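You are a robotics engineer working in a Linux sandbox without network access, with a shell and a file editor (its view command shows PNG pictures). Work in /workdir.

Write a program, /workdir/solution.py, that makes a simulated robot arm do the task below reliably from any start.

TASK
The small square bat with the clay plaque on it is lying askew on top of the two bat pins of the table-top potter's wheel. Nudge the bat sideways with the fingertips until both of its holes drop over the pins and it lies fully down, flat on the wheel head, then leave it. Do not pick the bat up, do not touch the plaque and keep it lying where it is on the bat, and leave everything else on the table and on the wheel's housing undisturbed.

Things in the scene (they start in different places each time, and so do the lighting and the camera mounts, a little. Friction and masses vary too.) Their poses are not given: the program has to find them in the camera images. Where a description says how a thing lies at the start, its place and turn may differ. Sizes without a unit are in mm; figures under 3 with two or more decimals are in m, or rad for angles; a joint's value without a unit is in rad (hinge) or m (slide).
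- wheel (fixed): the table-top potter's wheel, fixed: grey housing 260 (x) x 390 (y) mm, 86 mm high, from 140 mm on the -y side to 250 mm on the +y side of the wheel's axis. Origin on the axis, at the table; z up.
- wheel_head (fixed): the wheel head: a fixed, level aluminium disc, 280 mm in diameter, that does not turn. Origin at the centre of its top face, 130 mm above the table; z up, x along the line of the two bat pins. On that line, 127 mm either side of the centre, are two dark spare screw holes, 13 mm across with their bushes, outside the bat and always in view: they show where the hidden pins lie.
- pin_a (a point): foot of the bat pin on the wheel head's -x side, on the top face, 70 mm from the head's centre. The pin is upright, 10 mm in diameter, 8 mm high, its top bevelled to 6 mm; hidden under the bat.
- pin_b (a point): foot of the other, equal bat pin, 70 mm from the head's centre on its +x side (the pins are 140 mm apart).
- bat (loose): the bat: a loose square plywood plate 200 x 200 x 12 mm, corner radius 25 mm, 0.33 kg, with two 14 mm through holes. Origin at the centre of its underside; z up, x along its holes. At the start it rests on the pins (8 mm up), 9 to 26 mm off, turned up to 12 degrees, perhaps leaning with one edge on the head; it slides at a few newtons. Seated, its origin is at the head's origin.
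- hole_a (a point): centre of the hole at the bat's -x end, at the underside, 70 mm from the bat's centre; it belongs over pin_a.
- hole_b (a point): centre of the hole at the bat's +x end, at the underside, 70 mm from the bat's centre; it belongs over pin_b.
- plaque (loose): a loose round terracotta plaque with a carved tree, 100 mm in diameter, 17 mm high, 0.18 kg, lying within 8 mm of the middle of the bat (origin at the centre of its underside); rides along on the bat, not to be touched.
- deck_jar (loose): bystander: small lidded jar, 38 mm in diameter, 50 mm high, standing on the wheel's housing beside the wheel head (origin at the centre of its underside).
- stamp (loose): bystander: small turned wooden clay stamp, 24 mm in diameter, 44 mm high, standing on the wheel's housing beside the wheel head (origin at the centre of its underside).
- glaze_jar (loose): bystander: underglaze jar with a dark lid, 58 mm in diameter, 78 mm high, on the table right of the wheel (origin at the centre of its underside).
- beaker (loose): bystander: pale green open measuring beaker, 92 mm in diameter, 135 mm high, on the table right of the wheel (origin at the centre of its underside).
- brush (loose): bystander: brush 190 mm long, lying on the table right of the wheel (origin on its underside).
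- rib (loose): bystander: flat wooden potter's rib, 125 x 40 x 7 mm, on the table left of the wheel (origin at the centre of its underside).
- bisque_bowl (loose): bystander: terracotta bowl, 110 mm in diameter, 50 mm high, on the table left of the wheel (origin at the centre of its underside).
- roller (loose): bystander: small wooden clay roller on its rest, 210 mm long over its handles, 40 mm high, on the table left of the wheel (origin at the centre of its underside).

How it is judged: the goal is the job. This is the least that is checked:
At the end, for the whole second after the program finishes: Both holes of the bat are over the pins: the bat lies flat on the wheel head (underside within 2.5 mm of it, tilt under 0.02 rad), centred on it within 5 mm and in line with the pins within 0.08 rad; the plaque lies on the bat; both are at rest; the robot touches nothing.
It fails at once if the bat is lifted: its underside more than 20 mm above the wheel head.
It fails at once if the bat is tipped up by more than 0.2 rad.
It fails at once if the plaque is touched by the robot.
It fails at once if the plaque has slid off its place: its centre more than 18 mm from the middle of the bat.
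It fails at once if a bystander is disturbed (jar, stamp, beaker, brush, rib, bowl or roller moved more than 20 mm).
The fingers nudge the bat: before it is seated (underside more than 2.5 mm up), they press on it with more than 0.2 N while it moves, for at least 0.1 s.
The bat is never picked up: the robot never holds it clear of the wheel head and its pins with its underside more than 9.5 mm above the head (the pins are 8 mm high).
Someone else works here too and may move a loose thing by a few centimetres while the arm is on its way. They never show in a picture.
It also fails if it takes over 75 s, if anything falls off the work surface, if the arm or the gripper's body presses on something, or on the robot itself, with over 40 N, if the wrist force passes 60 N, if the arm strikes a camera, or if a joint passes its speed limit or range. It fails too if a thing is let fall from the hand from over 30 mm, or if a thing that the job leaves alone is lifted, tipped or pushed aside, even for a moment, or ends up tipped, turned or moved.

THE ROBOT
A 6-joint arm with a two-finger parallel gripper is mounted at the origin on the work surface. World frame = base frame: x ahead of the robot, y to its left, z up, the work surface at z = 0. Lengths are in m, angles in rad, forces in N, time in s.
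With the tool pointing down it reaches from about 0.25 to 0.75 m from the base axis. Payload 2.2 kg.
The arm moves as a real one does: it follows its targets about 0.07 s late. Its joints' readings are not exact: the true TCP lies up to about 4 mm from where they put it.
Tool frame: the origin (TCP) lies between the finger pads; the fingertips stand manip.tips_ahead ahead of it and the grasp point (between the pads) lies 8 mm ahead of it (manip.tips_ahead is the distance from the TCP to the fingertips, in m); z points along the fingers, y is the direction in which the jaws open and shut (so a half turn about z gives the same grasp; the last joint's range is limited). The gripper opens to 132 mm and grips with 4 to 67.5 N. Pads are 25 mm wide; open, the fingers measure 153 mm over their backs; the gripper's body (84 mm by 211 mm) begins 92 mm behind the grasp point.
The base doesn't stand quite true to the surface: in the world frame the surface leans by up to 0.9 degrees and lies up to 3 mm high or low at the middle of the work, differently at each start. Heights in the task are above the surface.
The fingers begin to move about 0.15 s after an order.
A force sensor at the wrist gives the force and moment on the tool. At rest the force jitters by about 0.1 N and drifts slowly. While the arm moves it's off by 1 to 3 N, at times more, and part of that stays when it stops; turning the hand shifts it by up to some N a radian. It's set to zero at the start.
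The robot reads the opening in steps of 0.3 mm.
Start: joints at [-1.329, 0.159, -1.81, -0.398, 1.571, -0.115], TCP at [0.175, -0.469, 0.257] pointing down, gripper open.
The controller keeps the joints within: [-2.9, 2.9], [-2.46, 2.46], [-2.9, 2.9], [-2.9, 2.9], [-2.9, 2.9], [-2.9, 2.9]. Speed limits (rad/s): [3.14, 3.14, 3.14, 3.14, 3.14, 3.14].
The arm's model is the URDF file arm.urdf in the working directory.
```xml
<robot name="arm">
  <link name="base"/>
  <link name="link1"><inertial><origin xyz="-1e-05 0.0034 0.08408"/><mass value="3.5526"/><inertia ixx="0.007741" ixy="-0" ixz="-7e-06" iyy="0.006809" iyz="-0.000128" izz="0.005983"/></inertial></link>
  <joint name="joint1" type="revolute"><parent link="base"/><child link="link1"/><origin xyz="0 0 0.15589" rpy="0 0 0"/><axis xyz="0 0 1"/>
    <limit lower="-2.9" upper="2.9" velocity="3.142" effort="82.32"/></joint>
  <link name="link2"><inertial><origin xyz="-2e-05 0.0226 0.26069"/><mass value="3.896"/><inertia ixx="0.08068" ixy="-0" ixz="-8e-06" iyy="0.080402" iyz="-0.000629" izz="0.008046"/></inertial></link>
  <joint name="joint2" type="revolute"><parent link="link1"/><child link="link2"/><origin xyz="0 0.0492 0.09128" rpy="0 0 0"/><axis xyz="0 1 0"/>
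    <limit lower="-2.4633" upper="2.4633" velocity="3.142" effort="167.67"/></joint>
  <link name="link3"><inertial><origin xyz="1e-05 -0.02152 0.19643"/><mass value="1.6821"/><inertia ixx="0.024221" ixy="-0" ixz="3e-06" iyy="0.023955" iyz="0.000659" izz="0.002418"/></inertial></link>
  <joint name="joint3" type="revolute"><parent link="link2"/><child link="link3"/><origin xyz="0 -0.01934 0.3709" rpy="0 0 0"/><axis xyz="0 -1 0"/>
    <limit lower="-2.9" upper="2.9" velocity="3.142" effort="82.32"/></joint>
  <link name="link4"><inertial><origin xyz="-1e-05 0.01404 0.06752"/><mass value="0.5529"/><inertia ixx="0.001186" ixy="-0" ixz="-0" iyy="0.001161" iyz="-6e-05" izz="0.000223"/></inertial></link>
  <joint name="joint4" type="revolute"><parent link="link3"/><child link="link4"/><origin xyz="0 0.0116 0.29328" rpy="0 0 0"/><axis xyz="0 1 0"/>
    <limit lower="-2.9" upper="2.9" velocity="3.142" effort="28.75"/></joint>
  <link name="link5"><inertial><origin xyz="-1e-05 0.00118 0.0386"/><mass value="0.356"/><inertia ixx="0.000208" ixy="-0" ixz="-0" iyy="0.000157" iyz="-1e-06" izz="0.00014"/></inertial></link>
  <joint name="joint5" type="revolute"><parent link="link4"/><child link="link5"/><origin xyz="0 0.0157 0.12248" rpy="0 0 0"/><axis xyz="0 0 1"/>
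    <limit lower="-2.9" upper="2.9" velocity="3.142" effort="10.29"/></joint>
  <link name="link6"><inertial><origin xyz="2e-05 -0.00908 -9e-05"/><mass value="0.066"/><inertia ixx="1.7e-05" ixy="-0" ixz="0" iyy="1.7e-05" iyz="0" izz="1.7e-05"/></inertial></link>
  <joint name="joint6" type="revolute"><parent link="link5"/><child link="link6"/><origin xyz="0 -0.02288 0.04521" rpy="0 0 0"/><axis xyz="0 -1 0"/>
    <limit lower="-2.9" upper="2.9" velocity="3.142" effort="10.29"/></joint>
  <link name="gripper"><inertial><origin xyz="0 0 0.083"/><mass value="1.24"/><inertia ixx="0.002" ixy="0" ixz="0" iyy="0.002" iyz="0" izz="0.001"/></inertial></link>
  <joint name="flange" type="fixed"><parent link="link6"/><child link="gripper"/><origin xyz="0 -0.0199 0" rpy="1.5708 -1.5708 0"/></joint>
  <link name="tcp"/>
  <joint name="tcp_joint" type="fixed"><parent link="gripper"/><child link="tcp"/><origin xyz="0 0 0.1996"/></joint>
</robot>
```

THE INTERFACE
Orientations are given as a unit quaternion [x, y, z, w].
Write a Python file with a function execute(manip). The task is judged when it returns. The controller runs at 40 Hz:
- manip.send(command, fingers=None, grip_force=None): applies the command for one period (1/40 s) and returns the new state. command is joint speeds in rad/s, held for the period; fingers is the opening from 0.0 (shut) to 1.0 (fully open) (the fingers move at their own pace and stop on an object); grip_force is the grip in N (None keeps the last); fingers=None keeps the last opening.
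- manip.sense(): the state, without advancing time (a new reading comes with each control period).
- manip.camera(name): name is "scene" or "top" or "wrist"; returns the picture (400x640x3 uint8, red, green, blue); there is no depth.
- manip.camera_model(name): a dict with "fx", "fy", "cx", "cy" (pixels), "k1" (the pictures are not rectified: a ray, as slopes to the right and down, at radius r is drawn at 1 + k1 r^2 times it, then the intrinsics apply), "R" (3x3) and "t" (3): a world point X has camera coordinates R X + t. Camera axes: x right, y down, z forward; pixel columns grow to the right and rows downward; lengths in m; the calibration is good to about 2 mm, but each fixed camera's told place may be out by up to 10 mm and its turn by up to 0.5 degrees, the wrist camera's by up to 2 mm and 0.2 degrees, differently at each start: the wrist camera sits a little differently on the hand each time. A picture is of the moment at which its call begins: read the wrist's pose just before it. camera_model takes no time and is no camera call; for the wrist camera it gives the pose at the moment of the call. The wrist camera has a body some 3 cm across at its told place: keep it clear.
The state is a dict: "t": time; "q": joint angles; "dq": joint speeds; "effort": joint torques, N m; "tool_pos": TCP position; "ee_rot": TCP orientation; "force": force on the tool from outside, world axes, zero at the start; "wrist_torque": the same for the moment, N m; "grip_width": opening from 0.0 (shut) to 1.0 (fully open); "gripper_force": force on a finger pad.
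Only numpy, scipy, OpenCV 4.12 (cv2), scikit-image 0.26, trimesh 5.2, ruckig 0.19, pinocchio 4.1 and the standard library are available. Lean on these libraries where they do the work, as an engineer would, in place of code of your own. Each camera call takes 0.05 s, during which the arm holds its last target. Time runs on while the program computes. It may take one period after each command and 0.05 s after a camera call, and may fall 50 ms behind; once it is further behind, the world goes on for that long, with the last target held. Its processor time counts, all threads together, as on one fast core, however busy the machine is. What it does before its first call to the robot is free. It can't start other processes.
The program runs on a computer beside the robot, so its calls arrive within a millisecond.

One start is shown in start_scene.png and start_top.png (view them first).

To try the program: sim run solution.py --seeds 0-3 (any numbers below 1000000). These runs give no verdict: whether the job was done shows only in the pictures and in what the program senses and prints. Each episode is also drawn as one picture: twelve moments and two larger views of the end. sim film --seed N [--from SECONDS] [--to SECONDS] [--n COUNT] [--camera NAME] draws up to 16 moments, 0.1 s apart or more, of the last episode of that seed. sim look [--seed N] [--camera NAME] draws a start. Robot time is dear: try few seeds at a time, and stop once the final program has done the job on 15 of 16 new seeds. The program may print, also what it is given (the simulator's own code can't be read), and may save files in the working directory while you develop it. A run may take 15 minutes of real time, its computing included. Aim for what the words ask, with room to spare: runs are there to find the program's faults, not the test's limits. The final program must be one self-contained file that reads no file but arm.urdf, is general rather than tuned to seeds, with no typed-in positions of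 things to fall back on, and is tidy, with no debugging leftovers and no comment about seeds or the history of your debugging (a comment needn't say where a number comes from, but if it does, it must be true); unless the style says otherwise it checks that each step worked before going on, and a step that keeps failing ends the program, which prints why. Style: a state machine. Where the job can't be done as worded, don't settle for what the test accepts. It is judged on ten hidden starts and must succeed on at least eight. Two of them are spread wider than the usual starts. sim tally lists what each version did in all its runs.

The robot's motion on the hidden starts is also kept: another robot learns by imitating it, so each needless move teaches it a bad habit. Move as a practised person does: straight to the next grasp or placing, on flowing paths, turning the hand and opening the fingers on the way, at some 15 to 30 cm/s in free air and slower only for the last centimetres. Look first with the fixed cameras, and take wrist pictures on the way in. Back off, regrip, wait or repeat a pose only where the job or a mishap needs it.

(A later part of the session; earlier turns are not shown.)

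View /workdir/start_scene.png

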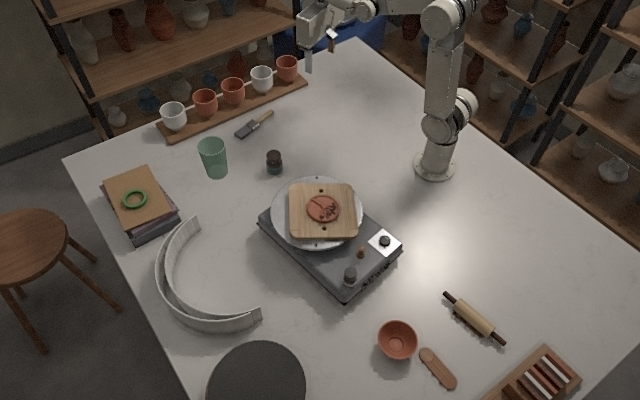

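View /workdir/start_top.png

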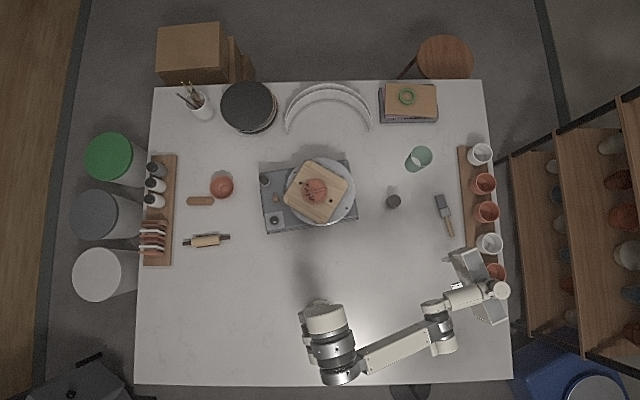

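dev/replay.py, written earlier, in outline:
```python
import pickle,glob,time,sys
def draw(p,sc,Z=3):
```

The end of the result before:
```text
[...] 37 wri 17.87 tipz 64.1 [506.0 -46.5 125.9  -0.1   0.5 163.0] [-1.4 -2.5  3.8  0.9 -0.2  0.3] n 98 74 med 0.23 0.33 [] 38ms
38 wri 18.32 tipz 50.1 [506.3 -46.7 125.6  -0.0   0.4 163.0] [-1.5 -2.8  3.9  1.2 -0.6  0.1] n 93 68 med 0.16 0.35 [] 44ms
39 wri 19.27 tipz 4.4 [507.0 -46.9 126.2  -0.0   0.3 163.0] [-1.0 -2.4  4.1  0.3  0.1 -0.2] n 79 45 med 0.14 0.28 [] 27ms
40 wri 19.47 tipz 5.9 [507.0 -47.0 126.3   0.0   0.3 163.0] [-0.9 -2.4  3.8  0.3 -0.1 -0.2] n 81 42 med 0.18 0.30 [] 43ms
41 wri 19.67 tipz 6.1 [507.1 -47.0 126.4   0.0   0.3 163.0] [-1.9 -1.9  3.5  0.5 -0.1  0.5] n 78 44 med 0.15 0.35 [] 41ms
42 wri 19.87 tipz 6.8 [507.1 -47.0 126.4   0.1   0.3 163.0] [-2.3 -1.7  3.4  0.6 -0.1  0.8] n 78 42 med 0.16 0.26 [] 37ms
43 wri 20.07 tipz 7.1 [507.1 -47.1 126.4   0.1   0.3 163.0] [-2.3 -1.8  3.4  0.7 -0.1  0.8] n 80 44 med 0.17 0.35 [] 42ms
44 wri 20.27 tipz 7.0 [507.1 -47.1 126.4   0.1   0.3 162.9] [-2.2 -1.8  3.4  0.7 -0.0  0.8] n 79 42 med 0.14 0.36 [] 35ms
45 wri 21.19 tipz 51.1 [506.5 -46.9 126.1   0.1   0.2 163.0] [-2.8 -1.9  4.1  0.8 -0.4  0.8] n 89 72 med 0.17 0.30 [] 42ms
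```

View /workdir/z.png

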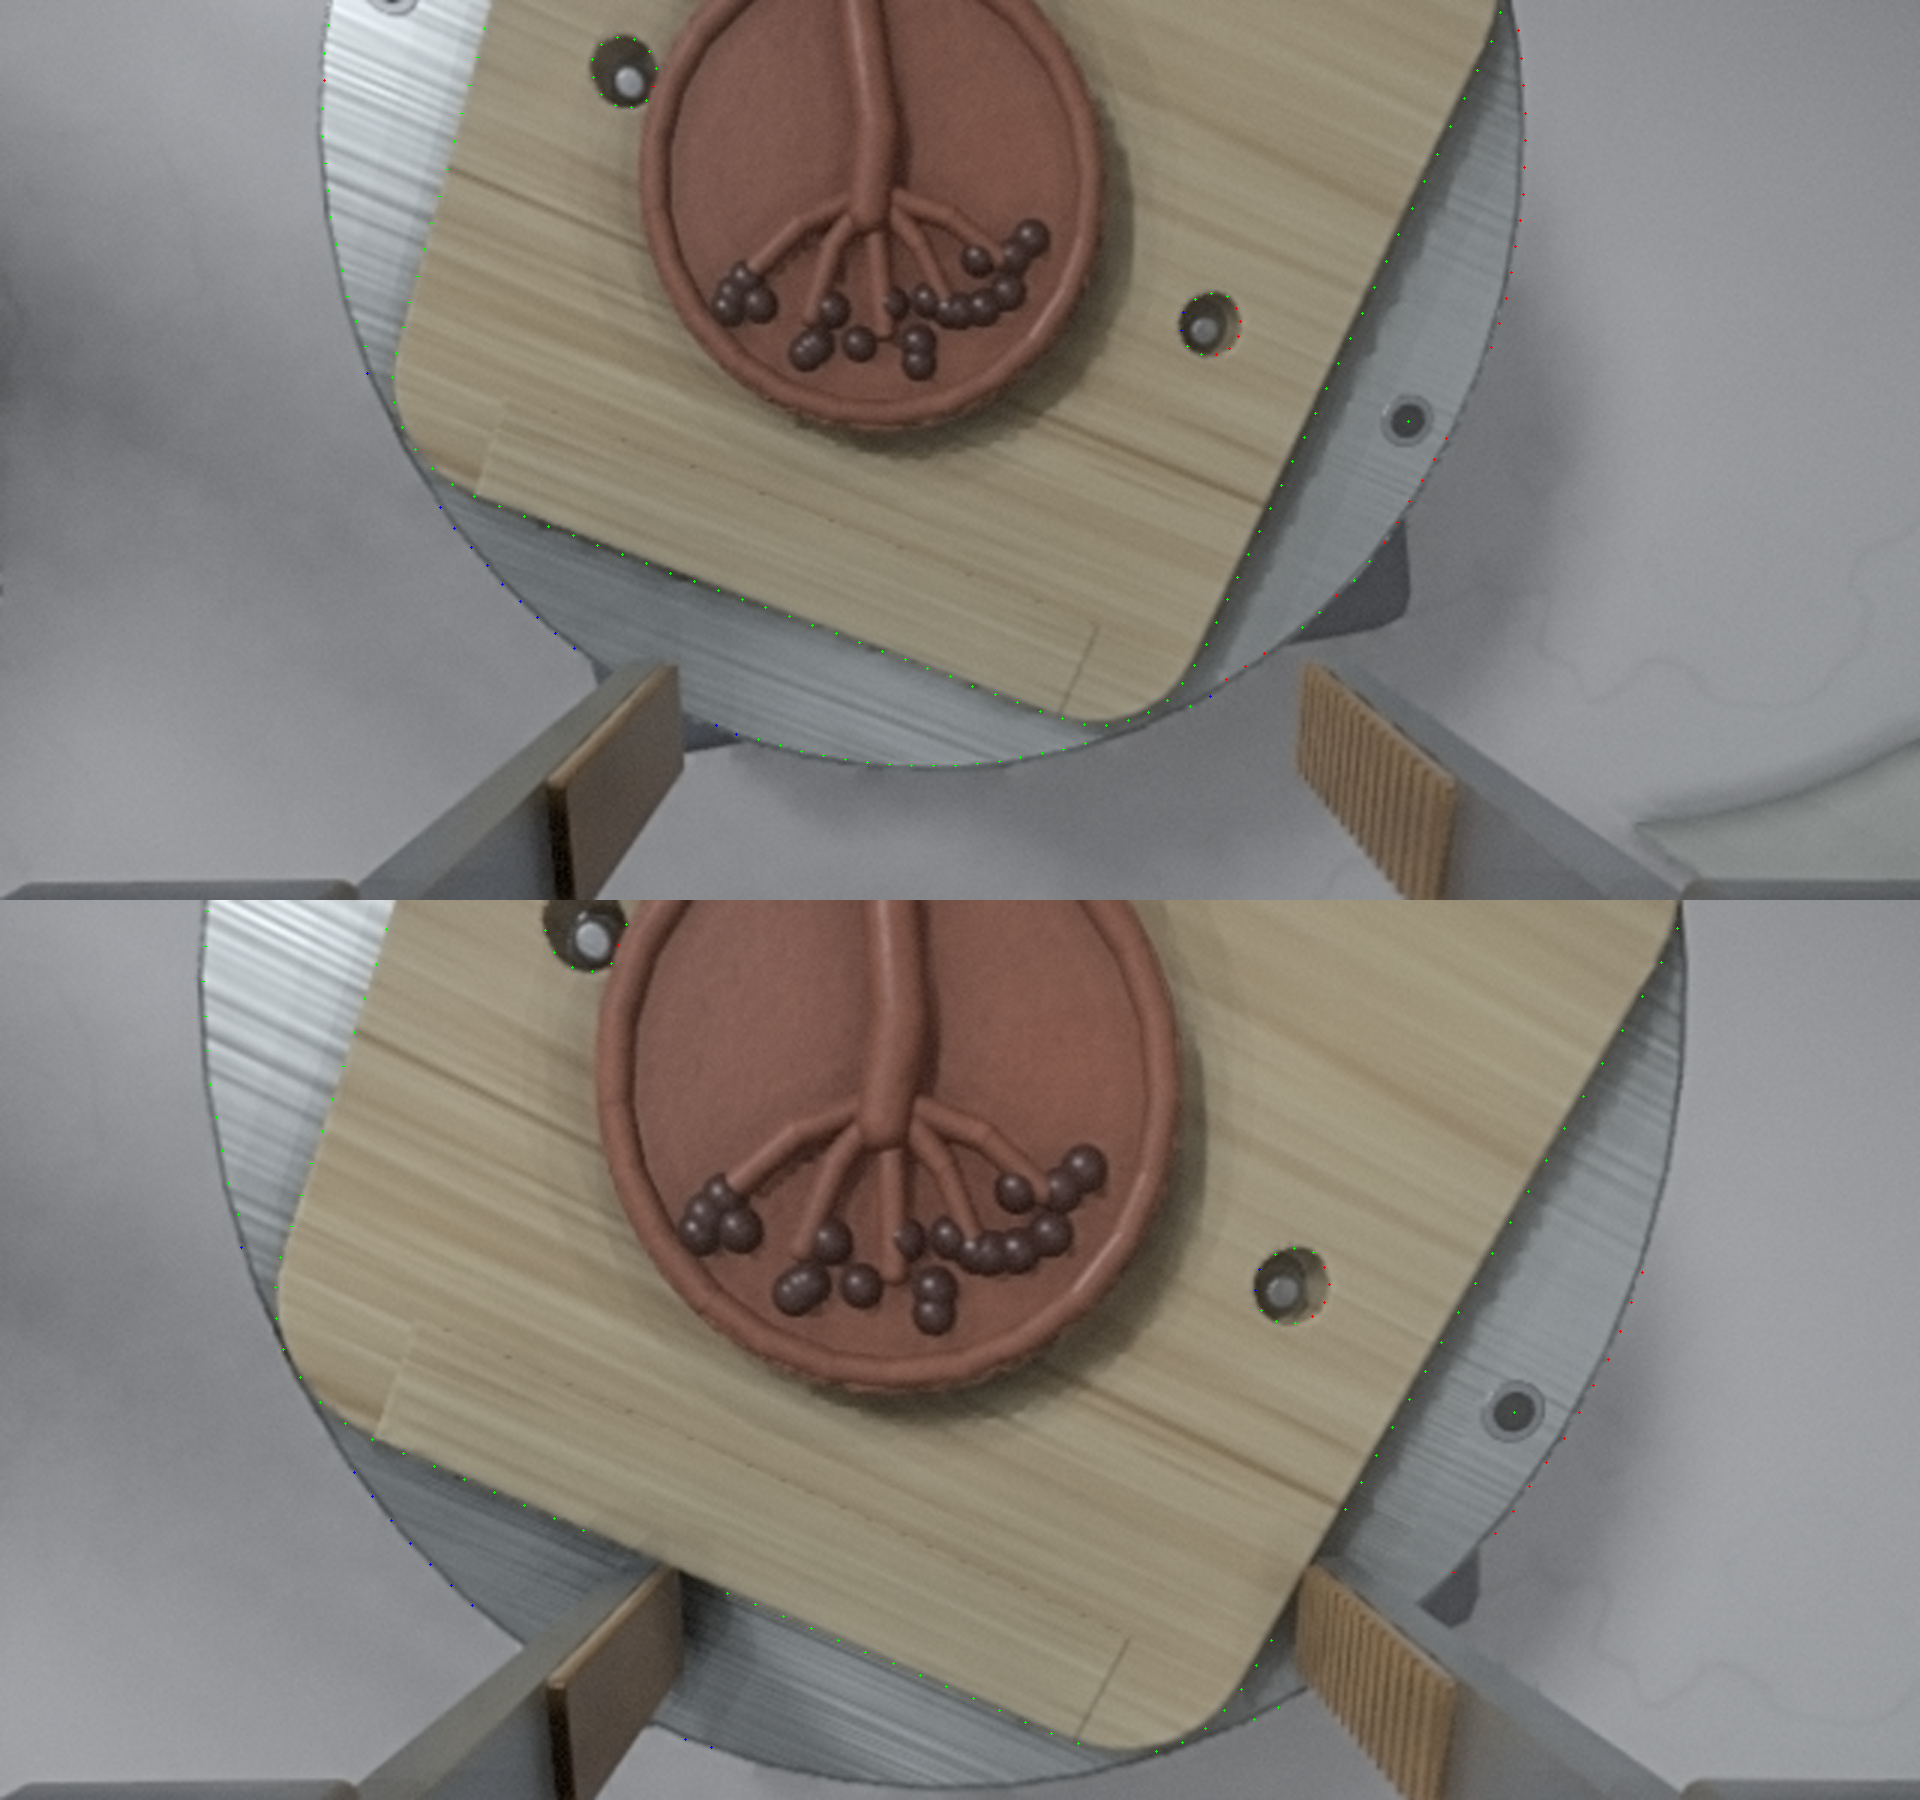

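```bash
cd /workdir; cat > dev/t3.py <<'E'
import sys;sys.path.insert(0,'dev')
from replay import *
d=pickle.load(open(glob.glob('data/r_*8286*')[0],'rb'))
im=d['pics'][17][2].astype(float)
for r,c0 in ((100,497),(60,108),(40,555),(100,64)):
    row=im[r,c0:c0+18]; Y=row@[.299,.587,.114]
    print('Y  ',Y);print('R-B',row[:,0]-row[:,2])
class M:
    tips_ahead=0.019
    def sense(s): return d['pics'][0][3]
arm=Arm(M());q=arm.q.copy()
def tip(q):
    pin.framesForwardKinematics(arm.model,arm.data,q);T=arm.data.oMf[arm.tcp];return T.translation+.019*T.rotation[:,2]
pp=tip(q)
for c,s in d['log']:
    q=q+c/40;p=tip(q)
    if 1.8<s['t']<4.5: print('%.2f'%s['t'],p*1e3,(p-pp)*40e3,(s['tool_pos']-[0,0,.019]-p)*1e3)
    pp=p
E
python3 dev/t3.py
```

```text
Y   [ 153.9  150.9  150.6  149.9  153.0  151.8  152.0  133.7  110.7   87.9   87.6   88.5   91.5   89.5   91.3   88.3   91.4   94.4]
R-B [30.0 30.0 29.0 30.0 29.0 27.0 25.0 21.0 17.0 12.0  7.0  4.0  1.0  1.0 -1.0 -1.0 -2.0 -2.0]
Y   [ 154.8  159.6  161.8  169.2  164.7  147.9  145.5  142.7  144.5  144.8  146.8  147.4  147.5  148.8  149.5  149.8  150.5  148.5]
R-B [-8.0 -6.0 -4.0  3.0 10.0 19.0 25.0 30.0 32.0 33.0 33.0 33.0 32.0 33.0 32.0 33.0 32.0 32.0]
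Y   [ 115.9  122.9  119.9  116.2  102.3   87.2  101.6  141.7  156.7  155.7  152.2  154.7  152.7  150.7  153.7  152.7  155.7  151.7]
R-B [-5.0 -5.0 -5.0 -4.0 -5.0 -4.0 -4.0 -5.0 -5.0 -5.0 -5.0 -5.0 -5.0 -5.0 -5.0 -5.0 -5.0 -5.0]
Y   [ 146.7  145.7  145.7  146.7  145.7  147.7  146.7  146.2  147.9  145.9  147.4  131.4  109.4  125.1  149.7  152.8  148.8  142.4]
R-B [-5.0 -5.0 -5.0 -5.0 -5.0 -5.0 -5.0 -5.0 -6.0 -6.0 -6.0 -6.0 -6.0 -7.0 -7.0 -8.0 -8.0 -8.0]
1.82 [ 426.8 -255.8  240.2] [197.1 163.8  -0.0] [-14.0 -10.7   3.6]
1.84 [ 431.8 -251.7  240.2] [197.1 163.8  -0.0] [-14.0 -10.8   3.7]
1.87 [ 436.7 -247.6  240.2] [197.1 163.8  -0.0] [-14.0 -10.8   3.7]
1.89 [ 441.6 -243.6  240.2] [197.1 163.8  -0.0] [-14.0 -10.8   3.7]
1.92 [ 446.5 -239.5  240.2] [197.1 163.8  -0.0] [-14.0 -10.8   3.7]
1.94 [ 451.5 -235.4  240.2] [197.1 163.8  -0.0] [-14.0 -10.8   3.7]
1.97 [ 456.4 -231.3  240.2] [197.1 163.8  -0.0] [-14.0 -10.8   3.7]
1.99 [ 461.3 -227.2  240.2] [197.1 163.8  -0.0] [-14.0 -10.9   3.8]
2.02 [ 466.3 -223.1  240.2] [197.1 163.8  -0.0] [-14.0 -10.9   3.8]
2.04 [ 471.2 -219.0  240.2] [197.1 163.8  -0.0] [-14.0 -11.0   3.8]
2.07 [ 476.1 -214.9  240.2] [196.7 163.4  -0.5] [-14.0 -11.0   3.9]
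2.09 [ 481.0 -210.9  240.1] [194.2 160.9  -3.6] [-13.9 -10.9   4.0]
2.12 [ 485.7 -207.0  239.9] [189.2 155.9  -9.9] [-13.7 -10.8   4.3]
2.14 [ 490.2 -203.3  239.4] [181.7 148.4 -19.3] [-13.3 -10.5   4.7]
2.17 [ 494.5 -199.8  238.6] [171.7 138.4 -31.8] [-12.8 -10.0   5.5]
2.19 [ 498.5 -196.6  237.4] [159.2 126.5 -47.4] [-12.0  -9.4   6.4]
2.22 [ 502.1 -193.7  235.8] [144.7 116.0 -64.7] [-11.1  -8.8   7.6]
2.24 [ 505.4 -191.0  233.7] [131.2 108.1 -81.5] [-10.3  -8.0   8.7]
2.27 [ 508.4 -188.5  231.4] [119.4 101.8 -95.4] [-9.8 -7.2  9.6]
2.29 [ 511.0 -186.1  228.7] [ 106.8   94.3 -106.2] [-9.3 -6.6 10.2]
2.32 [ 513.4 -183.9  225.9] [  95.8   88.1 -113.9] [-8.6 -6.0 10.8]
2.34 [ 515.6 -181.8  222.9] [  87.3   84.3 -118.4] [-8.0 -5.6 11.2]
2.37 [ 517.7 -179.8  219.9] [  81.3   83.0 -120.0] [-7.4 -5.4 11.5]
2.39 [ 519.6 -177.7  216.9] [  77.8   83.0 -120.0] [-6.6 -5.5 12.1]
2.42 [ 521.5 -175.6  213.9] [  76.9   83.0 -120.0] [-5.8 -5.8 12.8]
2.44 [ 523.5 -173.5  210.9] [  78.4   83.0 -120.0] [-5.1 -6.2 13.6]
2.47 [ 525.5 -171.5  207.9] [  82.4   83.0 -120.0] [-4.8 -6.5 14.2]
2.54 [ 527.7 -169.4  204.9] [  87.2   82.6 -118.8] [-2.4 -3.5  9.3]
2.57 [ 530.0 -167.4  202.1] [  89.8   80.1 -114.6] [-4.1 -4.6 10.4]
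2.59 [ 532.2 -165.5  199.4] [  89.8   75.1 -107.3] [-5.0 -5.4 11.5]
2.62 [ 534.4 -163.8  197.0] [ 87.4  67.6 -96.9] [-5.1 -5.8 12.0]
2.64 [ 536.5 -162.4  194.8] [ 82.5  57.6 -84.3] [-4.9 -5.6 11.7]
2.67 [ 538.3 -161.3  193.0] [ 75.1  45.1 -73.5] [-4.6 -4.9 10.6]
2.69 [ 540.0 -160.5  191.4] [ 65.2  30.5 -66.0] [-4.5 -3.8  8.9]
2.72 [ 541.3 -160.1  189.8] [ 52.8  15.6 -61.5] [-4.3 -2.5  7.1]
2.74 [ 542.2 -160.1  188.3] [ 38.3   1.9 -60.1] [-4.1 -1.0  5.3]
2.77 [ 542.8 -160.3  186.8] [ 24.1 -10.5 -61.9] [-3.8  0.3  3.9]
2.79 [ 543.1 -160.8  185.1] [ 11.9 -20.4 -66.8] [-3.2  1.5  3.1]
2.82 [ 543.2 -161.5  183.2] [  1.6 -27.7 -74.7] [-2.4  2.3  3.0]
2.84 [ 543.0 -162.3  181.2] [ -6.1 -32.6 -82.8] [-1.3  2.7  3.6]
2.87 [ 542.7 -163.2  179.0] [-11.4 -35.0 -87.9] [ 0.1  3.1  4.7]
2.89 [ 542.4 -164.1  176.7] [-14.2 -34.9 -89.8] [ 1.7  3.5  6.2]
2.92 [ 542.0 -164.9  174.5] [-14.4 -32.3 -89.7] [ 3.2  3.8  7.6]
2.94 [ 541.7 -165.6  172.2] [-12.2 -27.1 -90.0] [ 4.1  4.0  8.5]
2.97 [ 541.5 -166.1  170.0] [ -7.8 -19.7 -90.0] [ 4.3  3.9  8.9]
2.99 [ 541.4 -166.4  167.7] [ -4.2 -12.7 -90.0] [ 4.0  3.7  8.8]
3.07 [ 541.4 -166.6  165.5] [ -2.6  -7.9 -89.5] [ 1.9  3.0  3.7]
3.09 [ 541.3 -166.7  163.3] [ -2.3  -5.5 -86.4] [ 1.4  3.0  4.4]
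3.12 [ 541.2 -166.9  161.3] [ -2.3  -5.1 -80.1] [ 1.4  2.7  5.4]
3.14 [ 541.2 -167.0  159.6] [ -2.0  -4.7 -70.7] [ 1.7  2.4  6.0]
3.17 [ 541.2 -167.1  158.1] [ -1.7  -3.4 -58.5] [ 2.0  2.0  6.0]
3.19 [ 541.1 -167.1  156.9] [ -1.7  -3.3 -46.8] [ 2.0  1.7  5.5]
3.22 [ 541.1 -167.2  156.0] [ -1.7  -3.3 -38.1] [ 1.8  1.5  4.6]
3.24 [ 541.0 -167.3  155.2] [ -1.7  -3.2 -32.6] [ 1.4  1.4  3.6]
3.27 [ 541.0 -167.4  154.4] [ -1.7  -3.3 -30.2] [ 1.1  1.3  2.8]
3.29 [ 540.9 -167.5  153.6] [ -1.7  -3.3 -31.0] [ 0.9  1.2  2.4]
3.32 [ 540.9 -167.5  152.8] [ -1.7  -3.3 -34.8] [ 0.7  1.0  2.3]
3.34 [ 540.9 -167.6  151.7] [ -1.6  -3.3 -41.8] [ 0.7  0.9  2.6]
3.37 [ 540.8 -167.7  150.5] [ -1.7  -3.3 -50.4] [ 0.8  0.7  3.2]
3.39 [ 540.8 -167.8  149.0] [ -1.7  -3.3 -56.5] [ 1.0  0.5  4.0]
3.42 [ 540.7 -167.9  147.5] [ -1.7  -3.3 -59.5] [ 1.1  0.3  4.6]
3.44 [ 540.7 -168.0  146.0] [ -1.7  -3.3 -60.0] [ 1.2  0.1  5.1]
3.47 [ 540.7 -168.0  144.5] [ -1.7  -3.3 -60.0] [ 1.3  0.0  5.3]
3.49 [ 540.6 -168.1  143.0] [ -1.7  -3.3 -60.0] [ 1.2 -0.0  5.3]
3.52 [ 540.6 -168.2  141.5] [ -1.7  -3.3 -60.0] [ 1.1 -0.0  5.1]
3.54 [ 540.5 -168.3  140.1] [ -1.7  -3.3 -59.3] [ 1.0 -0.0  4.9]
3.57 [ 540.5 -168.4  138.7] [ -1.7  -3.3 -55.8] [ 0.8 -0.0  4.6]
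3.59 [ 540.5 -168.4  137.4] [ -1.7  -3.3 -49.2] [ 0.7  0.0  4.2]
3.62 [ 540.4 -168.5  136.5] [ -1.7  -3.3 -39.4] [ 0.6  0.0  3.6]
3.64 [ 540.4 -168.6  135.8] [ -2.1  -2.8 -27.0] [ 0.5  0.0  2.8]
3.67 [ 540.2 -168.6  135.4] [ -4.6  -0.4 -15.7] [ 0.5 -0.0  1.9]
3.69 [ 540.0 -168.5  135.2] [-8.4  4.7 -7.4] [ 0.5 -0.2  1.0]
3.72 [ 539.8 -168.2  135.1] [-10.3  11.7  -2.2] [ 0.6 -0.5  0.4]
3.74 [ 539.5 -167.8  135.1] [-10.6  17.5  -0.1] [ 0.7 -0.9 -0.1]
3.77 [ 539.2 -167.2  135.1] [-10.6  20.9  -0.0] [ 0.8 -1.3 -0.2]
3.79 [ 539.0 -166.7  135.1] [-10.6  21.9  -0.0] [ 0.9 -1.8 -0.5]
3.82 [ 538.7 -166.1  135.1] [-10.5  21.9   0.0] [ 0.8 -2.2 -0.8]
3.84 [ 538.5 -165.6  135.1] [-10.5  21.8   0.0] [ 0.7 -2.6 -1.3]
3.87 [ 538.2 -165.1  135.1] [-10.5  21.6   0.0] [ 0.5 -2.9 -1.8]
3.89 [ 537.9 -164.5  135.1] [-10.4  21.5   0.0] [ 0.2 -3.2 -2.3]
3.92 [ 537.7 -164.0  135.1] [-10.3  21.1   0.0] [-0.0 -3.5 -2.8]
3.94 [ 537.4 -163.5  135.1] [-10.3  20.0   0.0] [-0.3 -3.8 -3.1]
4.02 [ 537.2 -163.1  135.1] [-10.7  17.5  -0.5] [-1.0 -3.8 -2.7]
4.04 [ 536.9 -162.6  135.0] [-12.1  16.6  -3.5] [-0.7 -4.0 -2.2]
4.07 [ 536.5 -162.2  134.9] [-12.3  18.2  -6.3] [-0.2 -4.2 -1.6]
4.09 [ 536.2 -161.7  134.7] [-12.3  20.8  -6.2] [ 0.1 -4.3 -1.0]
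4.12 [ 535.9 -161.1  134.7] [-12.3  21.6  -3.1] [ 0.4 -4.4 -0.6]
4.14 [ 535.6 -160.6  134.6] [-12.3  21.6  -0.4] [ 0.6 -4.3 -0.4]
4.22 [ 535.3 -160.0  134.6] [-12.3  21.6  -0.4] [ 0.1 -2.7 -0.2]
4.24 [ 535.0 -159.5  134.6] [-12.4  21.6  -0.5] [ 0.3 -2.7 -0.1]
4.27 [ 534.7 -159.0  134.6] [-12.4  21.6  -0.0] [ 0.6 -2.7  0.0]
4.29 [ 534.4 -158.4  134.6] [-12.4  21.6  -0.0] [ 0.8 -2.7  0.2]
4.32 [ 534.1 -157.9  134.6] [-12.4  21.6   0.0] [ 1.0 -2.7  0.4]
4.34 [ 533.8 -157.3  134.6] [-12.4  21.6   0.0] [ 1.1 -2.5  0.5]
4.42 [ 533.5 -156.8  134.6] [-12.5  21.4   0.5] [ 0.6 -1.2  0.6]
4.44 [ 533.1 -156.3  134.7] [-12.6  21.4   1.6] [ 0.8 -1.4  0.6]
4.47 [ 532.8 -155.7  134.7] [-12.6  21.4   0.5] [ 1.0 -1.6  0.6]
4.49 [ 532.5 -155.2  134.7] [-12.6  21.4   0.0] [ 1.2 -1.7  0.7]
```

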